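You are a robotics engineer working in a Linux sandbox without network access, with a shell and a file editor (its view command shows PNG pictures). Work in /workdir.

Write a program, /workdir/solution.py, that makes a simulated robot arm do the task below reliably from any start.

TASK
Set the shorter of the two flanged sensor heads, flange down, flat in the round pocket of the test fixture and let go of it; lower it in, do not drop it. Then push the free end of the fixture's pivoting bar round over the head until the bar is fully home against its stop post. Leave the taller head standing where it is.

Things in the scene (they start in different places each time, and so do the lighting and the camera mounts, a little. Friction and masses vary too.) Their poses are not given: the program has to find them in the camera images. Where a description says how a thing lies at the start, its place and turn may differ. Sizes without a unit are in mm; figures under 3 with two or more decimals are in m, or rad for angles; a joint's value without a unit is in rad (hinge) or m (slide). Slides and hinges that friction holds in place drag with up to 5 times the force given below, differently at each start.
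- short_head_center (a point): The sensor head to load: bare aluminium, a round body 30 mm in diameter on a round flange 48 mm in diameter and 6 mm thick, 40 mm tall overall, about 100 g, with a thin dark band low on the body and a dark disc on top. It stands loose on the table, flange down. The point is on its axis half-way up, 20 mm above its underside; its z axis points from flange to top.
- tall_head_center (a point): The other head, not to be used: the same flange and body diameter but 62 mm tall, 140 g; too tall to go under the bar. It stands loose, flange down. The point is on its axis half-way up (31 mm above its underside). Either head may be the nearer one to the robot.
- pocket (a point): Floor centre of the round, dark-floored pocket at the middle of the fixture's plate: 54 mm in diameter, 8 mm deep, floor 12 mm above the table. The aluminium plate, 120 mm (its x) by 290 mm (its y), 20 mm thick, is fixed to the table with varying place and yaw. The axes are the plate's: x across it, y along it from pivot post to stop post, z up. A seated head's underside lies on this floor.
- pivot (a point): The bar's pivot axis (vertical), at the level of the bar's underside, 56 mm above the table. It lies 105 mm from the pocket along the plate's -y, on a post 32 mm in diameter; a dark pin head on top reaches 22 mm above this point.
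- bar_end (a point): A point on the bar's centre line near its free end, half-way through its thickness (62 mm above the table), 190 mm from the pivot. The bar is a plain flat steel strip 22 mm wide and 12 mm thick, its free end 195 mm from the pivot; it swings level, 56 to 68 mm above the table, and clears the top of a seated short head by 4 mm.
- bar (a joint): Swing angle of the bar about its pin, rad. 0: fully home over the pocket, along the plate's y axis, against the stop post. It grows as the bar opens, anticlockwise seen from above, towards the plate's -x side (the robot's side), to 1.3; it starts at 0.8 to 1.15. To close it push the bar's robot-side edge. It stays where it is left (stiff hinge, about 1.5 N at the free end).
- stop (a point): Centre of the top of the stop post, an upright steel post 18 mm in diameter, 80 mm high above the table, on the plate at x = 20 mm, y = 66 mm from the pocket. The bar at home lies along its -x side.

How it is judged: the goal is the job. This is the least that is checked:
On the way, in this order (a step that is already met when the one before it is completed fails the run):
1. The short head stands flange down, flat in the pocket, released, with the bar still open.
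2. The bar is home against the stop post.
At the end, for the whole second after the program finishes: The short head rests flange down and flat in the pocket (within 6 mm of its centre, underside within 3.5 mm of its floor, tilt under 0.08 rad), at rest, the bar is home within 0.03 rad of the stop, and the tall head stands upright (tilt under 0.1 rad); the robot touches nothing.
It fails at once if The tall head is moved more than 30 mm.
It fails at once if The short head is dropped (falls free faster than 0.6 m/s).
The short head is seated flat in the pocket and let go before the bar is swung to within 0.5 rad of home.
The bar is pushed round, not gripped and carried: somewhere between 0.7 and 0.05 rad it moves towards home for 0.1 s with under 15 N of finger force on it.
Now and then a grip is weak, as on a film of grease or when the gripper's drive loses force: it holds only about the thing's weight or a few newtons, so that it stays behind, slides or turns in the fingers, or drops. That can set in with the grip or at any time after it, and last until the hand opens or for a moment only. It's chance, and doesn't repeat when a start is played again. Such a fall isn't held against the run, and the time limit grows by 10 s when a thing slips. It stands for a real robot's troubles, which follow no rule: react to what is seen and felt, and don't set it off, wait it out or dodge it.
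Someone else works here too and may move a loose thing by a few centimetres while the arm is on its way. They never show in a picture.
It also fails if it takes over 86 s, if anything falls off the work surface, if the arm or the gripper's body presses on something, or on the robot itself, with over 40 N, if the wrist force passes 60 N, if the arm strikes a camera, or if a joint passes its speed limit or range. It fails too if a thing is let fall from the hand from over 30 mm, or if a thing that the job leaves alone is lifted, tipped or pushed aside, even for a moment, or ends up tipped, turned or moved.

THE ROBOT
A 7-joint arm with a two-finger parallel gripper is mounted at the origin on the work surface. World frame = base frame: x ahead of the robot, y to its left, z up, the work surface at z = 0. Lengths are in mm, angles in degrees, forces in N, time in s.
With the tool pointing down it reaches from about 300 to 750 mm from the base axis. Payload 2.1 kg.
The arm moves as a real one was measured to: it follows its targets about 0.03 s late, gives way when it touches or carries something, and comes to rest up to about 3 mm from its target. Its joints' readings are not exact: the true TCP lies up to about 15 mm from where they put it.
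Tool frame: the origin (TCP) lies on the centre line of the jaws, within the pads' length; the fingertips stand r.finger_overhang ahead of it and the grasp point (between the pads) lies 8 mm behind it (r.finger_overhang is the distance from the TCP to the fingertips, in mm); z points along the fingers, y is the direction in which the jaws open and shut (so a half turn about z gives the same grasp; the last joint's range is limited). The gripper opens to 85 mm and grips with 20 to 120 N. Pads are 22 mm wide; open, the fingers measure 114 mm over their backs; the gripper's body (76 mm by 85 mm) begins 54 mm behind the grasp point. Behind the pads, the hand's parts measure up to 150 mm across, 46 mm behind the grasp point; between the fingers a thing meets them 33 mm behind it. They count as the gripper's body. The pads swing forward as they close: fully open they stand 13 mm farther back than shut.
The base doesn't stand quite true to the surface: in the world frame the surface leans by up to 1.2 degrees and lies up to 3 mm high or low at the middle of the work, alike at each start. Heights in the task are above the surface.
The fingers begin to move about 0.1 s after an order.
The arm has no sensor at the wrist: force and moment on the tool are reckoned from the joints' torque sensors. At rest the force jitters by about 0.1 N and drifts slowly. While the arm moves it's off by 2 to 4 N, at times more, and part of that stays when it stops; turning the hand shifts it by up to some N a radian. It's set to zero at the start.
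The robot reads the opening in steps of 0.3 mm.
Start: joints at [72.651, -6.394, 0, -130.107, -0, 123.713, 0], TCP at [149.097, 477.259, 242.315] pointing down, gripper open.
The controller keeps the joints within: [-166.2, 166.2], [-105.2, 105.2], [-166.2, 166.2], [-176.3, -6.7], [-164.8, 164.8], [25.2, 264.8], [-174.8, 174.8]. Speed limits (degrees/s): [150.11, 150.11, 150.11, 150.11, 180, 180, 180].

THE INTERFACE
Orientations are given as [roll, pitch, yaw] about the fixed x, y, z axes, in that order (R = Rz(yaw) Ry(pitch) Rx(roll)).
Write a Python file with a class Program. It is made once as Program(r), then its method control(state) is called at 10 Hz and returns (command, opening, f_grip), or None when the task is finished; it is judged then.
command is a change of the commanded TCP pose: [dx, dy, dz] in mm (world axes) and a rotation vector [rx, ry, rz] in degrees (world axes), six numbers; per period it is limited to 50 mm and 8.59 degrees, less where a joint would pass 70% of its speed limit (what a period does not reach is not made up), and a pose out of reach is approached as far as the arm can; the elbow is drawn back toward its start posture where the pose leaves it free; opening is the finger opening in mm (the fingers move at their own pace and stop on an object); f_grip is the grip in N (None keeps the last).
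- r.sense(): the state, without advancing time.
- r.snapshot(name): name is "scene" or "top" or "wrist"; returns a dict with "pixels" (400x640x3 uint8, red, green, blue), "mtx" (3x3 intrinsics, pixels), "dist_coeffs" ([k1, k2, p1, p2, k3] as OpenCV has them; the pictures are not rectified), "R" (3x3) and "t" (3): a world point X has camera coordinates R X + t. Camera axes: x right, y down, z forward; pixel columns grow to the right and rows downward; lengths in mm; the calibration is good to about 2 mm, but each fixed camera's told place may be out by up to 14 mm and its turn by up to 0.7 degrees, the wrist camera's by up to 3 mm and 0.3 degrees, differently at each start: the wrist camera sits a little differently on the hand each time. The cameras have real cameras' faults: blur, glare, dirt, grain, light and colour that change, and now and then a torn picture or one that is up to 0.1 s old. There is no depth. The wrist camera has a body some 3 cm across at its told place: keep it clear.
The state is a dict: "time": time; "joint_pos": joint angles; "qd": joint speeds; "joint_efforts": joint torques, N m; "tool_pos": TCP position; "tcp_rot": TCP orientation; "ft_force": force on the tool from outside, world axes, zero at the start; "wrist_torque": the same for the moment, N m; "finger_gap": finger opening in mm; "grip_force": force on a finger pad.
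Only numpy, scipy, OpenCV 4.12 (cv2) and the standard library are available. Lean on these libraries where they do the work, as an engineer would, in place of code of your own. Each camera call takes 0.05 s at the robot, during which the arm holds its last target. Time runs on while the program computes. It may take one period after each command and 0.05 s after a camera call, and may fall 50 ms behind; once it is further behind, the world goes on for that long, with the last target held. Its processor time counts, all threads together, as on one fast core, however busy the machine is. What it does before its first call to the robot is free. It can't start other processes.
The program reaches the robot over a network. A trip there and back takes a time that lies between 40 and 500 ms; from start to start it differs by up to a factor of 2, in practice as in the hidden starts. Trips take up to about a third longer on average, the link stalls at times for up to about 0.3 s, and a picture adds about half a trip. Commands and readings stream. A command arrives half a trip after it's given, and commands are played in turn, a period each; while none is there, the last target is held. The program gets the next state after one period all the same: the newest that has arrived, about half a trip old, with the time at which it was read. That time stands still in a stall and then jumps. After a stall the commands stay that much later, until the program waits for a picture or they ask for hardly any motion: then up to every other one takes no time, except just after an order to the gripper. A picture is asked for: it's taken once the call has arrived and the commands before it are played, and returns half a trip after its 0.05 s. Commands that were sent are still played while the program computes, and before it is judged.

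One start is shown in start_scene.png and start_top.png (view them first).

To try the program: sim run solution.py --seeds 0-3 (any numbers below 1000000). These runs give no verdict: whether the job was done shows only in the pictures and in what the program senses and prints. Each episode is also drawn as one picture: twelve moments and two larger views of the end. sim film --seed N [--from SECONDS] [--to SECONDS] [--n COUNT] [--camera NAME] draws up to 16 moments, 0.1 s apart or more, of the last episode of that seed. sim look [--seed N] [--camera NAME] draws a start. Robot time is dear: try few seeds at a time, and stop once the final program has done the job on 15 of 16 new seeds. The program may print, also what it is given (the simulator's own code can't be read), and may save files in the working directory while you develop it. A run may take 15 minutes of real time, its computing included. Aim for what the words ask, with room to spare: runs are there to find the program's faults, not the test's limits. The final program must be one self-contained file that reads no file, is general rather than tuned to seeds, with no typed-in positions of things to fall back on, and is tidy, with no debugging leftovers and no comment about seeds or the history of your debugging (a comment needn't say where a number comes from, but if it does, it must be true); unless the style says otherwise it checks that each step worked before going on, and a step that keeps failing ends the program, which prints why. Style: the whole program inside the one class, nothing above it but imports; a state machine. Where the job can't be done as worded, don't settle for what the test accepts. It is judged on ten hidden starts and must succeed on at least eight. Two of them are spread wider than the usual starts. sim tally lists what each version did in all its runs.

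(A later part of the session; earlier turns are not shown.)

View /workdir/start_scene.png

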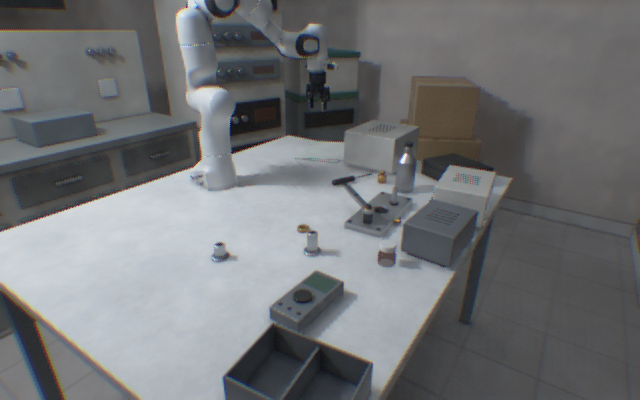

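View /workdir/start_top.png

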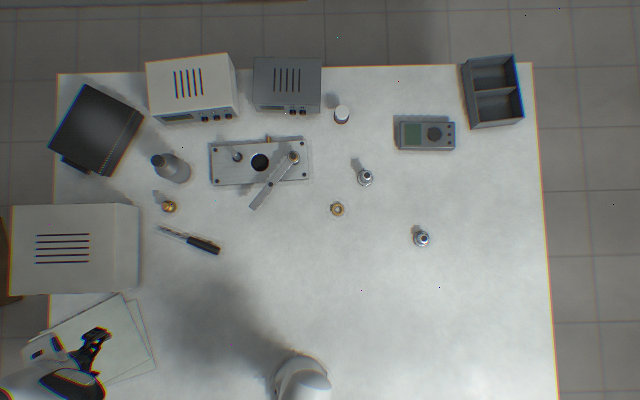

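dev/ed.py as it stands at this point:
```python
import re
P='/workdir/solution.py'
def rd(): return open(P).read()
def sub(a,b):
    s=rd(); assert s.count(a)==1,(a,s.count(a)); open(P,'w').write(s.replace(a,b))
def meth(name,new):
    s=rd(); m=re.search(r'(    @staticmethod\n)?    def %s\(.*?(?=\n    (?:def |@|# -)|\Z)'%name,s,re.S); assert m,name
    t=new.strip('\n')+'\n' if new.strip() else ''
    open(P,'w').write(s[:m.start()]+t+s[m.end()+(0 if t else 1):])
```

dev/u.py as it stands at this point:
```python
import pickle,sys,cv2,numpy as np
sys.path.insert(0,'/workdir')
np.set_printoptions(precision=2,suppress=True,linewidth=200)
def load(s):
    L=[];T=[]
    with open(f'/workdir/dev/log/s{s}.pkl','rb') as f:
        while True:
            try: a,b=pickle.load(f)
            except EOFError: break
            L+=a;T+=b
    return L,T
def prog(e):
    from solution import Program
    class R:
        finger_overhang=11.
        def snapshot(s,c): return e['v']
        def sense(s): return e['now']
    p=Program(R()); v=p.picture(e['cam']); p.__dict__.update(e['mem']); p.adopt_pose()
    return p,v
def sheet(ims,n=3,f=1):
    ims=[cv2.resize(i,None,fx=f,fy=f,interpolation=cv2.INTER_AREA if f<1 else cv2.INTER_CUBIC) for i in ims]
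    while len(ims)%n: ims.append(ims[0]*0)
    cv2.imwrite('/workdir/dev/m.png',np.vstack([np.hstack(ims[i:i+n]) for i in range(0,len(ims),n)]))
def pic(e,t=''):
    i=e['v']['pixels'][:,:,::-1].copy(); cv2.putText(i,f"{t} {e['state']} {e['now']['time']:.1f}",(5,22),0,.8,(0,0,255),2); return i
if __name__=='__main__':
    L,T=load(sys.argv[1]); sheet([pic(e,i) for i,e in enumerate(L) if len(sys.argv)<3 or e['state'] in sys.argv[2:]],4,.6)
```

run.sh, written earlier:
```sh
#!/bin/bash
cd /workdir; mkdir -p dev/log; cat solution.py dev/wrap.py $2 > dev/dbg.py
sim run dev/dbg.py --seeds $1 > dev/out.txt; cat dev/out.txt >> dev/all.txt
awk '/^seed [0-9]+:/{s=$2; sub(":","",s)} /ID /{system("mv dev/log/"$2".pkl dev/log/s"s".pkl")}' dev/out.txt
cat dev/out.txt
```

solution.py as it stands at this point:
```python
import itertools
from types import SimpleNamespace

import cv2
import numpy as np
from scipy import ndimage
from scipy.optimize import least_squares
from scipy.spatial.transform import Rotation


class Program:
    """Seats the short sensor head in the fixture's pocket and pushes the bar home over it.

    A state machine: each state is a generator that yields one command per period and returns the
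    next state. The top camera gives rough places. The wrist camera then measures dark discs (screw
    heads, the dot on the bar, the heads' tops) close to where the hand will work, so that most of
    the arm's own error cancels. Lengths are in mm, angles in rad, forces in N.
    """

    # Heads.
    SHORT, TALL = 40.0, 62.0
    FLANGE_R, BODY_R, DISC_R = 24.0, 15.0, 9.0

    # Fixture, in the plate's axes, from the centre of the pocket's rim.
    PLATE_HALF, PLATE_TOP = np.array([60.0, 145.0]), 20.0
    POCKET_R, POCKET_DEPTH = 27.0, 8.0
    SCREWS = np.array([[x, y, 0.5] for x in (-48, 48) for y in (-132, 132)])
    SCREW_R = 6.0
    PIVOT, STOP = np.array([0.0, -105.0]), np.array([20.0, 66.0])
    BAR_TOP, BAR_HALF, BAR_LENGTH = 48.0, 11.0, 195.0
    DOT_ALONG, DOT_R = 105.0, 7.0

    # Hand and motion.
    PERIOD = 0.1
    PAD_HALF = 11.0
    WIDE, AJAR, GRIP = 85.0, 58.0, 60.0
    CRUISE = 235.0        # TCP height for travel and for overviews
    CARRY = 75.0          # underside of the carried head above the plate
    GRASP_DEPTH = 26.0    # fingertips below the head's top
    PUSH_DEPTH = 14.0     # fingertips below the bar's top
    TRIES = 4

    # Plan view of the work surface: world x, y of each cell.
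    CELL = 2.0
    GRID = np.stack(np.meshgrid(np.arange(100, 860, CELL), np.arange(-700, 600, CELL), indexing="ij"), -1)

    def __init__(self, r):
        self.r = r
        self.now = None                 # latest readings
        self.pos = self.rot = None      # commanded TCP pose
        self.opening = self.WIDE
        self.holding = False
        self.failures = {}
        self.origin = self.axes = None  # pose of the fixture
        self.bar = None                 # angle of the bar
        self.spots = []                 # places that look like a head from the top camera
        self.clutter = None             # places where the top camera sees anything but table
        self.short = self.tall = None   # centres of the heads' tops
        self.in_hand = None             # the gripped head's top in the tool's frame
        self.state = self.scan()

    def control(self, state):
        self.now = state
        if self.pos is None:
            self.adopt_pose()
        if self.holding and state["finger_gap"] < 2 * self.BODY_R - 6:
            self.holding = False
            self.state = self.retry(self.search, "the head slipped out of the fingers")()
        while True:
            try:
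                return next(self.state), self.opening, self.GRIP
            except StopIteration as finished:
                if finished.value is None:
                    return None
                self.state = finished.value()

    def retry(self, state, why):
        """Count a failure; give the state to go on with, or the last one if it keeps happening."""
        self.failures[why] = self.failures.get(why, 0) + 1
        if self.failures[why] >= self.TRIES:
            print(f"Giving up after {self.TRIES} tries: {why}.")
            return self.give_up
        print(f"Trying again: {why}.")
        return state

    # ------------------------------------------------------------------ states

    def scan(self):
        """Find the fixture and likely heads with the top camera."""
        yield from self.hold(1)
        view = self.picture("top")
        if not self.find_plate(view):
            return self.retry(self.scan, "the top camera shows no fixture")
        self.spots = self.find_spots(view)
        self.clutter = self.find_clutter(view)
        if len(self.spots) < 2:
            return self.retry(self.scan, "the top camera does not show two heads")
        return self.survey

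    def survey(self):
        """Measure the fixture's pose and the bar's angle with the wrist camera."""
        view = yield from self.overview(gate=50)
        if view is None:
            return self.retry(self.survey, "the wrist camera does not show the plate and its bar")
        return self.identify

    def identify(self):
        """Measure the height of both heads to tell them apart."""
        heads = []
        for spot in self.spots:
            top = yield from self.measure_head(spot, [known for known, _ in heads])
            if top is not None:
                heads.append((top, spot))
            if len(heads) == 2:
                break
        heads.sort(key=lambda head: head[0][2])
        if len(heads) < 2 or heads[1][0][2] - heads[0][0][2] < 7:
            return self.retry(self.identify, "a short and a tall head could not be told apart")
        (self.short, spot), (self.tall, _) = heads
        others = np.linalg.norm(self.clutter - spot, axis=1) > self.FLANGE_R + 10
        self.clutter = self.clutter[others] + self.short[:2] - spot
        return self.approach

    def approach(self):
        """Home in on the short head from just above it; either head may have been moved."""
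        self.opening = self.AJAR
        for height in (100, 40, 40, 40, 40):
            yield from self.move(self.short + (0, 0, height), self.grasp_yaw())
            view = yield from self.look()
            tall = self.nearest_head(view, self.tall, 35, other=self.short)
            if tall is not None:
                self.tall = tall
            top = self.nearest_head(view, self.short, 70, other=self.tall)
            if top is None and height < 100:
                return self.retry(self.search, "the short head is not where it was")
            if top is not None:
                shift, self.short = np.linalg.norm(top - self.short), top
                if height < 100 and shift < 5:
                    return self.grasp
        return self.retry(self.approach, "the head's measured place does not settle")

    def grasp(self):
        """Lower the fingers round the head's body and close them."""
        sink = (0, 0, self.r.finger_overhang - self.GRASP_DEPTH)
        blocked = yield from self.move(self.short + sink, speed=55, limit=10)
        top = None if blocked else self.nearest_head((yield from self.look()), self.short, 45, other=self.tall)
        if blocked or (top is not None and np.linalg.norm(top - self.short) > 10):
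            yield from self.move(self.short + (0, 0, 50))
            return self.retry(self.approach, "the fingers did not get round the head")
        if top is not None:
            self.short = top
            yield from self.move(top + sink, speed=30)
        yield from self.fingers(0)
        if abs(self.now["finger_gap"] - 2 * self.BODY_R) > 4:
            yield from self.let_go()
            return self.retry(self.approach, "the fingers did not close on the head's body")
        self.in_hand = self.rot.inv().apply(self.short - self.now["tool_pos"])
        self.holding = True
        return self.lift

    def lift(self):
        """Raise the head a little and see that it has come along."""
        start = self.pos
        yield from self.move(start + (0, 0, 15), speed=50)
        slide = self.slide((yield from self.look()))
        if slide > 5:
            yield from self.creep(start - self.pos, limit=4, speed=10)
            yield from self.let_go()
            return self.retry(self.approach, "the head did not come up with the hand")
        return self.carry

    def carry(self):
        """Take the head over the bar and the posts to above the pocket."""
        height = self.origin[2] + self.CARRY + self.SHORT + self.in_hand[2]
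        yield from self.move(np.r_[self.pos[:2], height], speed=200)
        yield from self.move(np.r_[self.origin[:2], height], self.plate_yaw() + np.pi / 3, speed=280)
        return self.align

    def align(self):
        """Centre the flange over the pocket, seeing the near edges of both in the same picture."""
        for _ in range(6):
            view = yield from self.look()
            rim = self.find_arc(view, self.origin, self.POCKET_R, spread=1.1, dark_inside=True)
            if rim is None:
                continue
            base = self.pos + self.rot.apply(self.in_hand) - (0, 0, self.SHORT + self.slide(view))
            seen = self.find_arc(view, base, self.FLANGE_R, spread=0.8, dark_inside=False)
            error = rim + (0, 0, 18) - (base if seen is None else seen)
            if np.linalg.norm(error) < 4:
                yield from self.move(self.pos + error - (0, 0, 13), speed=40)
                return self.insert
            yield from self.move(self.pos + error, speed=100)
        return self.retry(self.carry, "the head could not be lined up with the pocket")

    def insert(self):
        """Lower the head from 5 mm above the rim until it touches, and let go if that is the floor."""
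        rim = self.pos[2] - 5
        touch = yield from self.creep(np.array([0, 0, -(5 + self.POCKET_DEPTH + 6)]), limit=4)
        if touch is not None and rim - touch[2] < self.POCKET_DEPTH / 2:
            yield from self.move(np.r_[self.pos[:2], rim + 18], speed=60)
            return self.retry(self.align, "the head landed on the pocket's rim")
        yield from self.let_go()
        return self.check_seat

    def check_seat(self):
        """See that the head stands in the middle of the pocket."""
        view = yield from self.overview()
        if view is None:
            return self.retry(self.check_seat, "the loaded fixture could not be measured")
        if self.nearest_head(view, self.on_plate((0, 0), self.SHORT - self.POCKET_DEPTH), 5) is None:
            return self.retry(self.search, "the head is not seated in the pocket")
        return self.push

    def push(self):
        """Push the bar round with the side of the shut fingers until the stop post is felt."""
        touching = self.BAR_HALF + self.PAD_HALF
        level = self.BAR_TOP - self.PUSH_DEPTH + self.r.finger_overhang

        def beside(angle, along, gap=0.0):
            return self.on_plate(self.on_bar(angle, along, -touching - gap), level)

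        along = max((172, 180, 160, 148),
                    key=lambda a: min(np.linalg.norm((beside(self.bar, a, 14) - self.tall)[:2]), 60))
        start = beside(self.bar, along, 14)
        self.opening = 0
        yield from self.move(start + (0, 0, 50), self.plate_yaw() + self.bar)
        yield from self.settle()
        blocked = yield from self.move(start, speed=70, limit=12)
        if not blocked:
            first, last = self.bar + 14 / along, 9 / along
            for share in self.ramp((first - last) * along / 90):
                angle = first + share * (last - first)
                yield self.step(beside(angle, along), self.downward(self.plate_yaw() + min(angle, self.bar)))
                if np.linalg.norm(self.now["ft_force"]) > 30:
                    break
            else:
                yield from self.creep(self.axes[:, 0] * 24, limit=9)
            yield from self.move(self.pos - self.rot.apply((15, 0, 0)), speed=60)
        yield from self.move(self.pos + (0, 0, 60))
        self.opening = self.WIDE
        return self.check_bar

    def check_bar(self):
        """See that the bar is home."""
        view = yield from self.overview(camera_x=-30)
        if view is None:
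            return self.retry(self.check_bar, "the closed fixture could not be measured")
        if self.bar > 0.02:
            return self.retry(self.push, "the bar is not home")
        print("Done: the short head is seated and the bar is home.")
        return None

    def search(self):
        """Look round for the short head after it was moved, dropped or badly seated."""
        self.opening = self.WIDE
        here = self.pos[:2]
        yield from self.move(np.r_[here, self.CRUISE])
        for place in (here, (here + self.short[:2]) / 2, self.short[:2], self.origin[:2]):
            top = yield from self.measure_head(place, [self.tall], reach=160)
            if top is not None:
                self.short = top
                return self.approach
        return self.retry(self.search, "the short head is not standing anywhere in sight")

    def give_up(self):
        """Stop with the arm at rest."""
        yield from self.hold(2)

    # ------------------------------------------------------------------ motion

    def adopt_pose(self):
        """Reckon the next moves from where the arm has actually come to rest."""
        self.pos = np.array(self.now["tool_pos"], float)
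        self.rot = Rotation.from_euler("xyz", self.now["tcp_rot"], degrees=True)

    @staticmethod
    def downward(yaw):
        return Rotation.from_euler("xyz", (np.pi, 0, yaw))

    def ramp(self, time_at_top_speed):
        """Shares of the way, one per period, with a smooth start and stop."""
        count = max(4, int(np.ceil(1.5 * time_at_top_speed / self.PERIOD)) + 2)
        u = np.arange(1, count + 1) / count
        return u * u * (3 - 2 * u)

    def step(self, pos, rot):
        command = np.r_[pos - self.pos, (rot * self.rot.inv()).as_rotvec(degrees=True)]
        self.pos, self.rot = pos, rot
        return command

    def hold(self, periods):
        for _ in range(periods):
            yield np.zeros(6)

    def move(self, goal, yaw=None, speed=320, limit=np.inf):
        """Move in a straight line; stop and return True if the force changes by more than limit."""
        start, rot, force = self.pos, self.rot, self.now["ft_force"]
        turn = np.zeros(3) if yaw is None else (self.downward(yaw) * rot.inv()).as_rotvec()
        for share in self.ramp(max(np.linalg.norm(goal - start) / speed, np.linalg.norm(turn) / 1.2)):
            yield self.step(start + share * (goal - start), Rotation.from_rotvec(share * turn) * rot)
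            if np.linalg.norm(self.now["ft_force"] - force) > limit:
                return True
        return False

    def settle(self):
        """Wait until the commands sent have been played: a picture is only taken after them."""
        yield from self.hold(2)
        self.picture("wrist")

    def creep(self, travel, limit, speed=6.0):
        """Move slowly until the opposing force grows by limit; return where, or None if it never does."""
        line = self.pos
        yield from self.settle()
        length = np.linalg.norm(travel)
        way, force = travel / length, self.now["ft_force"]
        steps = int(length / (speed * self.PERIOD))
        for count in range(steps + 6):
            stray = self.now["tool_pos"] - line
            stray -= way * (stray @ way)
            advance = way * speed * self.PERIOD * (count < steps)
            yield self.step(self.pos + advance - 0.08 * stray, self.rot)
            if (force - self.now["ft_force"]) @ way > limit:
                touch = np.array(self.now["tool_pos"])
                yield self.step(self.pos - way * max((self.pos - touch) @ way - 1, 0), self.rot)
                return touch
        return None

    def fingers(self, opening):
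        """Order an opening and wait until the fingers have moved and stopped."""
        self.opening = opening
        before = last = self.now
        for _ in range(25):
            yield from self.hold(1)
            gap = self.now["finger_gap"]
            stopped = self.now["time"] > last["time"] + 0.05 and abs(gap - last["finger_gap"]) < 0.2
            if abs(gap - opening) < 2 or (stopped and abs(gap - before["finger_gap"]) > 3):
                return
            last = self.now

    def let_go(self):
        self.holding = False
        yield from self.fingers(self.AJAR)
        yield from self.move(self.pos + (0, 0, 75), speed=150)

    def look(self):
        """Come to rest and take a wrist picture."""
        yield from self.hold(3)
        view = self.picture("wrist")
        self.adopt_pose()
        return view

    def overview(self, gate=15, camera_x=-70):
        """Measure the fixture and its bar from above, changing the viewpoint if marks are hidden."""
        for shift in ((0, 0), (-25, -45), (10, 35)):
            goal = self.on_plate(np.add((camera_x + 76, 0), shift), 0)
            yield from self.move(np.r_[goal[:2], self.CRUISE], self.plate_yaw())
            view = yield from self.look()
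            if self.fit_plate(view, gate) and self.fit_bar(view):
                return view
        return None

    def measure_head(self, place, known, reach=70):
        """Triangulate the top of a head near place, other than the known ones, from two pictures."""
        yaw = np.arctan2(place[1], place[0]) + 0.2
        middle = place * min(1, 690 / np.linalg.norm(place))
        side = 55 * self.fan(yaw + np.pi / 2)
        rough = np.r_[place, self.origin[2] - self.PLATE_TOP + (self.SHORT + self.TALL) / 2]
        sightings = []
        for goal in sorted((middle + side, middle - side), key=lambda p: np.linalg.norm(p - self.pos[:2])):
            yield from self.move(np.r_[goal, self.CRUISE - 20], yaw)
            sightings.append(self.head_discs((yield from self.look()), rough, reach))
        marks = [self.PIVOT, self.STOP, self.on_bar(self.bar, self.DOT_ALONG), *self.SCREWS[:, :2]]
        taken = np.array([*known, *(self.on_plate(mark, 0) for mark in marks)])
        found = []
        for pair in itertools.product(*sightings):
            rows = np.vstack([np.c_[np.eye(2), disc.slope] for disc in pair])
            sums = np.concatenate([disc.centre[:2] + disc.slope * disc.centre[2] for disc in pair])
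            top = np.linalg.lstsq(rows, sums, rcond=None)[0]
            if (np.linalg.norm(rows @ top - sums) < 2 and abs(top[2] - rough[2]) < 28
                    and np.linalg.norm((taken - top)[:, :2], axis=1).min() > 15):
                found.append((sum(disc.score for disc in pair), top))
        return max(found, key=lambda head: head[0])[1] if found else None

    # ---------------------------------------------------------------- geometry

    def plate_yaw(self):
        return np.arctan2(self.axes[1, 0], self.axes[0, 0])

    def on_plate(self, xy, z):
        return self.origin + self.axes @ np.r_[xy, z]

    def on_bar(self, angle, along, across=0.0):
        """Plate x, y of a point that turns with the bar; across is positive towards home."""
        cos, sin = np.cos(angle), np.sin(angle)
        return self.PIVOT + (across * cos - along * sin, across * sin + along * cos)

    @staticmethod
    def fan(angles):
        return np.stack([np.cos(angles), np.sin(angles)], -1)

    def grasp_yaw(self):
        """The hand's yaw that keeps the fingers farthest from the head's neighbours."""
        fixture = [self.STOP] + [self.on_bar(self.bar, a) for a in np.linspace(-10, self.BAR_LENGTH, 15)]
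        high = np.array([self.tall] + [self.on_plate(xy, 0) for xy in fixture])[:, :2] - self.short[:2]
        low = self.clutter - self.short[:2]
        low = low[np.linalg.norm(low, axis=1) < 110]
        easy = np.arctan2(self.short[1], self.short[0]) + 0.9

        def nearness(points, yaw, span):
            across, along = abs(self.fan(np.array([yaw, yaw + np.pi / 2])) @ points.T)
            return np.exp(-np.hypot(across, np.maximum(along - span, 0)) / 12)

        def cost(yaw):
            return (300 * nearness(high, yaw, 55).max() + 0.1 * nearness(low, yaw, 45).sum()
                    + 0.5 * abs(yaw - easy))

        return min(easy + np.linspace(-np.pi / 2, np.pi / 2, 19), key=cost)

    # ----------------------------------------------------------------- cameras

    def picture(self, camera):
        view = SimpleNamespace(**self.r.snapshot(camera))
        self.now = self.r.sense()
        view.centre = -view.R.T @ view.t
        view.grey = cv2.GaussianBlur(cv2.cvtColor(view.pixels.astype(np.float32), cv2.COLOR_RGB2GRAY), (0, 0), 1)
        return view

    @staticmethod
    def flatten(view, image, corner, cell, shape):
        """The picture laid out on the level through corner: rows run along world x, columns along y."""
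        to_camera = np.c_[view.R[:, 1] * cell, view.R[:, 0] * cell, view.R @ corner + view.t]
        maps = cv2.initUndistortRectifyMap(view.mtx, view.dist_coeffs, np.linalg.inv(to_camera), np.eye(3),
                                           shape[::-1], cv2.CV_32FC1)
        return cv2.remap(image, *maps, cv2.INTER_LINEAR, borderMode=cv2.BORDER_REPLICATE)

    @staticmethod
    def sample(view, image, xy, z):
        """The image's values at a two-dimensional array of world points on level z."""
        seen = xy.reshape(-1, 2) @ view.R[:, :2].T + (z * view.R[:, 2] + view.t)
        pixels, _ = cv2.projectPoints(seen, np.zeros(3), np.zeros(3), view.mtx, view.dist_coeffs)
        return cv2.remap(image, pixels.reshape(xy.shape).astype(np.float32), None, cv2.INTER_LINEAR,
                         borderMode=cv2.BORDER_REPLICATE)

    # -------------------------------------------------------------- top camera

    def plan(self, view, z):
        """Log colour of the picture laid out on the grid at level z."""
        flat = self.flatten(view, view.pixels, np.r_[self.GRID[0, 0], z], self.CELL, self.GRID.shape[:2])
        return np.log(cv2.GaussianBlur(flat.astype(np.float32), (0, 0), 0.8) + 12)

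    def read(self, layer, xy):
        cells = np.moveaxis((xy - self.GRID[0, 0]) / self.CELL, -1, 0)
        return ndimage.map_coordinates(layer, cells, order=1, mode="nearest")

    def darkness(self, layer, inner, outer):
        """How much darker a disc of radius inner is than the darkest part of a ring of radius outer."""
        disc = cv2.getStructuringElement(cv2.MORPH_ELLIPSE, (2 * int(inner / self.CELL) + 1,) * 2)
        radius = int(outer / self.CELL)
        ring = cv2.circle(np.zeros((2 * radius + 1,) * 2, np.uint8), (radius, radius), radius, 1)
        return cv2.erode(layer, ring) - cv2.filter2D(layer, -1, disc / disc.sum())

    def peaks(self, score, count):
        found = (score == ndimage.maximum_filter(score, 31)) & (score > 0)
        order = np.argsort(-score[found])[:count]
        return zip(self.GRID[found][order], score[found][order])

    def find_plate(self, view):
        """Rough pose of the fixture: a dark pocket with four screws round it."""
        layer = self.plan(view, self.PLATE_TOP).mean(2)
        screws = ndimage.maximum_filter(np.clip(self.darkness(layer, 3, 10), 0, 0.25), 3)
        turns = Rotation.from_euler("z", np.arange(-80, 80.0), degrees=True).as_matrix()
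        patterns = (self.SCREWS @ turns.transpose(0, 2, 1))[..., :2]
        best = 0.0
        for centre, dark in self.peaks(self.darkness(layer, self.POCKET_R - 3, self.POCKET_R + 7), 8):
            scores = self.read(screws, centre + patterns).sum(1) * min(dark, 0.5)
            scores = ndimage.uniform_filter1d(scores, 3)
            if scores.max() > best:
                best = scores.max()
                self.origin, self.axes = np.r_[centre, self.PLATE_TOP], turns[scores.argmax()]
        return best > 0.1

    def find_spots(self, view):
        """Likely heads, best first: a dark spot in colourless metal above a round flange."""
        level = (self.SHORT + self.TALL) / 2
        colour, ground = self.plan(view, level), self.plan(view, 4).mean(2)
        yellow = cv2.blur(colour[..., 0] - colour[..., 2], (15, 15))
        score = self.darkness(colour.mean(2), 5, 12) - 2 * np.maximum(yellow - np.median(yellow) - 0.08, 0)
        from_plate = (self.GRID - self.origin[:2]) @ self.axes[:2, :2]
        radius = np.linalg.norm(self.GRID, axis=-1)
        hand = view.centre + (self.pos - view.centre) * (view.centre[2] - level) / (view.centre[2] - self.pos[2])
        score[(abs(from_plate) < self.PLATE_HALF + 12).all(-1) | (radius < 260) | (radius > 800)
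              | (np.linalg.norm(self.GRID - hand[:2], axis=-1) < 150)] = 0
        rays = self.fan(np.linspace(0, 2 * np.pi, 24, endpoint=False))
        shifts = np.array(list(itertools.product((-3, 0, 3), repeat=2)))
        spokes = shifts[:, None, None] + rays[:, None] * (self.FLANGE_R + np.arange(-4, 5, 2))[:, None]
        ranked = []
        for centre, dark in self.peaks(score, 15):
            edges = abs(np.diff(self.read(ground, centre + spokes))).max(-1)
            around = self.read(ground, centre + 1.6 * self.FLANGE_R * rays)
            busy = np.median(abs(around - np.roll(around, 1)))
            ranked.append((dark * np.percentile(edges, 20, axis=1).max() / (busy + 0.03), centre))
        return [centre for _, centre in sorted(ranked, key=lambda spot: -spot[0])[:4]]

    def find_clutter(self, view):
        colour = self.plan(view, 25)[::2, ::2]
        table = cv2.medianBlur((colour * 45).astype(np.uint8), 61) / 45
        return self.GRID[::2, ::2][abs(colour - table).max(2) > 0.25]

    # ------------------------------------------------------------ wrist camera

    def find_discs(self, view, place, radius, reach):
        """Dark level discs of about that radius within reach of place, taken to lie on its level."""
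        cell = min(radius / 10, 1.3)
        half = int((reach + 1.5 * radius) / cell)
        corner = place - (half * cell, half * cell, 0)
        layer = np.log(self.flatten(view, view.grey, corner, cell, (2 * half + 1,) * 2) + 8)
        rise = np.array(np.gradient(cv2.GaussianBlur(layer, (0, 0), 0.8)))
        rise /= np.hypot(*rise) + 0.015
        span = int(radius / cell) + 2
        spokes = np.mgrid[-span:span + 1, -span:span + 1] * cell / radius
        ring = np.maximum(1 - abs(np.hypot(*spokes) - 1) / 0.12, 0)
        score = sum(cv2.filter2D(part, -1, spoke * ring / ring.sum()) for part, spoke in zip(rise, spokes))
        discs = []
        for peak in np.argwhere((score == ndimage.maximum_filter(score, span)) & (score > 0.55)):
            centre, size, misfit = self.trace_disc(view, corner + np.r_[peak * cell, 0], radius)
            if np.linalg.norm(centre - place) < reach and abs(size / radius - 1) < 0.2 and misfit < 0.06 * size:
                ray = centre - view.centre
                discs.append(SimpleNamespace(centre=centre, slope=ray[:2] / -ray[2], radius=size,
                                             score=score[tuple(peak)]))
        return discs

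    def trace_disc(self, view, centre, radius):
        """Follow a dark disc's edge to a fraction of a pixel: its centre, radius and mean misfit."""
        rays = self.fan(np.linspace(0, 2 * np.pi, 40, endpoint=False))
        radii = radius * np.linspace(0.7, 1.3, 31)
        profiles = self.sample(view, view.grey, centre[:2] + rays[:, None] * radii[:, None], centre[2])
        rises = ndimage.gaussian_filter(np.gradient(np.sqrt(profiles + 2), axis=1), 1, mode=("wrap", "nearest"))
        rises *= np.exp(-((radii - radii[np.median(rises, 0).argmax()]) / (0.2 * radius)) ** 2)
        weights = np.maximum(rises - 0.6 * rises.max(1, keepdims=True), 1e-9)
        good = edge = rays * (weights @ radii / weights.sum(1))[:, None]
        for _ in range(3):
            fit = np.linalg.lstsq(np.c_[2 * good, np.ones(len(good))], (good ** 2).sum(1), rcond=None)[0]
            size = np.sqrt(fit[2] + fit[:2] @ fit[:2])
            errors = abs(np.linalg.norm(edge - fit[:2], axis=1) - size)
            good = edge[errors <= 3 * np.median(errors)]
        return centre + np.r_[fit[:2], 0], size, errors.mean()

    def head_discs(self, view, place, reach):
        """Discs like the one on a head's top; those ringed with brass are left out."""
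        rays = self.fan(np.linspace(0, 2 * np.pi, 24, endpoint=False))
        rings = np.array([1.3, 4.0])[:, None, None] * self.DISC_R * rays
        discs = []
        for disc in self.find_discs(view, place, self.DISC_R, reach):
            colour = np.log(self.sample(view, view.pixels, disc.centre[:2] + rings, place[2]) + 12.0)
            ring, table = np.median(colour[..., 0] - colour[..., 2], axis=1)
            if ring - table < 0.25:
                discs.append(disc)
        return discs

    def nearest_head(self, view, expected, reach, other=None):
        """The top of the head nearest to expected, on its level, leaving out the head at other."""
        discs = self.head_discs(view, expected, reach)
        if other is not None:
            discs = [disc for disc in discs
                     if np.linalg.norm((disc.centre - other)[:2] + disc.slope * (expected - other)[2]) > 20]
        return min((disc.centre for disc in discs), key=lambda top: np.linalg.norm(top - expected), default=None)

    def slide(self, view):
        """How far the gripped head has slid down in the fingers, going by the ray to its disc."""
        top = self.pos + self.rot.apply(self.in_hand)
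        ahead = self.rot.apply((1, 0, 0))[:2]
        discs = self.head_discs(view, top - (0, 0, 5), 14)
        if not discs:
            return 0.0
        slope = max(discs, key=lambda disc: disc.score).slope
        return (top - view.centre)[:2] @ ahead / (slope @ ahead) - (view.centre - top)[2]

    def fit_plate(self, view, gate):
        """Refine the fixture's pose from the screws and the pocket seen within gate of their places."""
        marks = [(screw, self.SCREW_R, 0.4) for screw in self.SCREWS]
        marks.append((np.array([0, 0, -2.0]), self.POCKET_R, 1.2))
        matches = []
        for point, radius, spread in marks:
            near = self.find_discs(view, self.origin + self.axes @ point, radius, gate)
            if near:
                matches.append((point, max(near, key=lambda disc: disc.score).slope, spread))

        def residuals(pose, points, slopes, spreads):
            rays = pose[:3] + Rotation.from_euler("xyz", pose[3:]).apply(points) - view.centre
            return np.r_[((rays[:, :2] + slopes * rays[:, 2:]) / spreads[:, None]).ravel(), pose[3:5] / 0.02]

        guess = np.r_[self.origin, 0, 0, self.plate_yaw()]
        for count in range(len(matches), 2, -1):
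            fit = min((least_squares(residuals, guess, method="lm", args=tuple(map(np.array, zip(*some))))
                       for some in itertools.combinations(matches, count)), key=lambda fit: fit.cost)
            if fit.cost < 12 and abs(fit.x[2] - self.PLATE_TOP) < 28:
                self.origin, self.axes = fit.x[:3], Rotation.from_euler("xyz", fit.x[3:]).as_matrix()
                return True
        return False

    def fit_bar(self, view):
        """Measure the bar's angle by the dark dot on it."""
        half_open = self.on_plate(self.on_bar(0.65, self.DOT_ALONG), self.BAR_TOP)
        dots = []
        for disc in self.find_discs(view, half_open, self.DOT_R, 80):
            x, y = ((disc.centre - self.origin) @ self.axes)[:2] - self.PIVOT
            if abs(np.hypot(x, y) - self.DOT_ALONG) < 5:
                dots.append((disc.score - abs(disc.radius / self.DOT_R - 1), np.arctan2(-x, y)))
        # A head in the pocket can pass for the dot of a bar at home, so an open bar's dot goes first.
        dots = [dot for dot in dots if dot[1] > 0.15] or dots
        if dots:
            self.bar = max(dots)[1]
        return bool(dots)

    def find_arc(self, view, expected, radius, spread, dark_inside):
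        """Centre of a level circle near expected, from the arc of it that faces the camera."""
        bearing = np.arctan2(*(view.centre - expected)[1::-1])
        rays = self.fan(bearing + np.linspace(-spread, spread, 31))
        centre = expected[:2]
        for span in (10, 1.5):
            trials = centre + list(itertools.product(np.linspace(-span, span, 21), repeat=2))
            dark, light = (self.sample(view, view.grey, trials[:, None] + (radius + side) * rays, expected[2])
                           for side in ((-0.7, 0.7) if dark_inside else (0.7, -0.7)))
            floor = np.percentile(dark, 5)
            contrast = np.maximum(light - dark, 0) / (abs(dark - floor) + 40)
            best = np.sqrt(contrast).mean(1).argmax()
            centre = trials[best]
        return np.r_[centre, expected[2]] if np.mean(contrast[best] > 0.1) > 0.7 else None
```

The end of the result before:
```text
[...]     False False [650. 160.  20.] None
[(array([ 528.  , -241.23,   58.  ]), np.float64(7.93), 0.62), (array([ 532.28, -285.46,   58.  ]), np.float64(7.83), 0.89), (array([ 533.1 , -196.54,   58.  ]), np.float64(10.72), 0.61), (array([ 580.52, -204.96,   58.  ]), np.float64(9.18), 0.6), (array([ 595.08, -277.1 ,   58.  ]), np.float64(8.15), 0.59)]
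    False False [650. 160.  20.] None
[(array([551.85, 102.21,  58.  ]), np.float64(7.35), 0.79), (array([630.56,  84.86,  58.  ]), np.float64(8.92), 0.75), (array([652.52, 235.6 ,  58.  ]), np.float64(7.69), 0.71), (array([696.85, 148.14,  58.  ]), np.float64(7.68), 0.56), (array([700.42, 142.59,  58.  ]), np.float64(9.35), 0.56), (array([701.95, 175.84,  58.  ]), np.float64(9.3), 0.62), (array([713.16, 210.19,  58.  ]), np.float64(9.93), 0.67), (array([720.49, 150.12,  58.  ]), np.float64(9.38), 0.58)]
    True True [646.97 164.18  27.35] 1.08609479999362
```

```bash
cd /workdir/dev; python3 - <<'E'
from ed import *
sub("(score > 0.55)","(score > 0.77)")
sub("np.array([1.3, 4.0])[:, None, None]","np.array([1.1, 1.4, 1.7, 4.0])[:, None, None]")
sub("""            ring, table = np.median(colour[..., 0] - colour[..., 2], axis=1)
            if ring - table < 0.25:""","""            *near, table = np.mean(colour[..., 0] - colour[..., 2], axis=1)
            if max(near) - table < 0.2:""")
sub('''        for spot in self.spots:
            top =''','''        for spot in self.spots[:2] + self.spots:
            if any(spot is done for _, done in heads):
                continue
            top =''')
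sub("if len(heads) < 2 or heads[1][0][2] - heads[0][0][2] < 7:","if len(heads) < 2 or abs(heads[1][0][2] - heads[0][0][2] - (self.TALL - self.SHORT)) > 15:")
E
python3 -c "
from u import *
l,_=pickle.load(open('p1.pkl','rb'))
for x,st in l[4:7]:
    p,v=prog(dict(v=x,now=st,cam='wrist',mem={}));print([d.centre for d in p.head_discs(v,np.r_[p.pos[:2],58],160)])
"; ./run.sh 1-2
```

```text
[array([ 537.29, -283.45,   58.  ]), array([ 641.32, -211.65,   58.  ])]
[array([ 533.1 , -285.46,   58.  ])]
[array([ 532.28, -285.46,   58.  ])]
seed 1: ran (44.28 s, 0.09 s of it while the program computed)
  peaks (forces smoothed over 0.04 s; joint_speed as a share of its limit): {'wrist_N': 18.97, 'joint_speed': 0.35}
  printed:
    0.0 scan
    ID 7b7a697b
    0.0 survey
        plate [638.4  79.9  27.8] [-1.  -0.1 24.8] bar True 0.904
    3.8 identify
        tri [ 598. -140.] [ 620.2 -164.5   46.6]
        tri [ 450. -274.] [ 465.2 -297.7   69.4]
    9.9 approach
        head [ 620.4 -162.8   46.6] [0.2 1.6 0. ]
        head [ 620.6 -161.9   46.6] [0.2 0.9 0. ]
    13.2 grasp
        head None None
    16.5 lift
        slide 0.0
    17.5 carry
    20.3 align
        arc 27.0 [637.1  80.6  27.8] [-1.3  0.7  0. ]
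        slide 0.0
        arc 24.0 [639.7  79.7 103.2] [ 2.  -0.8  0. ]
        arc 27.0 [637.   79.4  27.8] [-1.4 -0.5  0. ]
        slide 0.0
        arc 24.0 [637.1  80.9  45.8] [2. 0. 0.]
    23.3 insert
        creep [-0.1  0.1 -9.7]
    27.8 check_seat
        plate [638.7  78.9  27.3] [-0.9 -0.2 24.8] bar True 0.903
        head [637.4  83.   59.3] [-1.   3.7  0. ]
    29.7 push
        creep [7.6 4.4 0.3]
    41.3 check_bar
        plate [638.9  78.4  27.1] [-0.8 -0.7 24.8] bar True -0.001
    Done: the short head is seated and the bar is home.
seed 2: ran (47.25 s, 0.12 s of it while the program computed)
  peaks (forces smoothed over 0.04 s; joint_speed as a share of its limit): {'wrist_N': 17.81, 'joint_speed': 0.33}; upsets: ['short_head was moved 19 mm at 11.5 s']
  printed:
    0.0 scan
    ID 2521af6a
    0.0 survey
        plate [609.8  75.2  25.5] [-0.3 -1.3  0.2] bar True 1.005
    3.8 identify
        tri [ 682. -154.] [ 678.1 -157.3   46.6]
        tri [ 508. -324.] [ 500.3 -324.8   69.8]
    9.8 approach
        head [ 693.2 -165.    46.6] [15.1 -7.7  0. ]
        head [ 694.1 -164.2   46.6] [0.9 0.9 0. ]
    14.1 grasp
        head [ 694.3 -163.2   46.6] [0.2 1.  0. ]
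    17.9 lift
        slide -0.3
    18.9 carry
    21.7 align
        arc 27.0 [607.3  76.9  25.5] [-2.5  1.7  0. ]
        slide -0.1
        arc 24.0 [608.6  74.  100.7] [ 0.  -1.7  0. ]
        arc 27.0 [606.6  76.7  25.5] [-3.1  1.5  0. ]
        slide -0.7
        arc 24.0 [606.6  76.7  44.4] [-0.2 -1.5  0. ]
    24.8 insert
        creep [  0.2   0.1 -16.1]
    30.5 check_seat
        plate [610.   74.8  25.6] [-0.4 -1.   0.2] bar True 1.003
        head [608.6  75.1  57.6] [-0.9  0.1  0. ]
    32.4 push
        creep [ 7.3 -0.6  0.7]
    44.2 check_bar
        plate [609.8  74.3  25.5] [-0.4 -1.1  0.1] bar True -0.002
    Done: the short head is seated and the bar is home.
seed 1 drawn, picture: /workdir/pics/film_6_1.png
seed 2 drawn, picture: /workdir/pics/film_6_2.png
2 run
```

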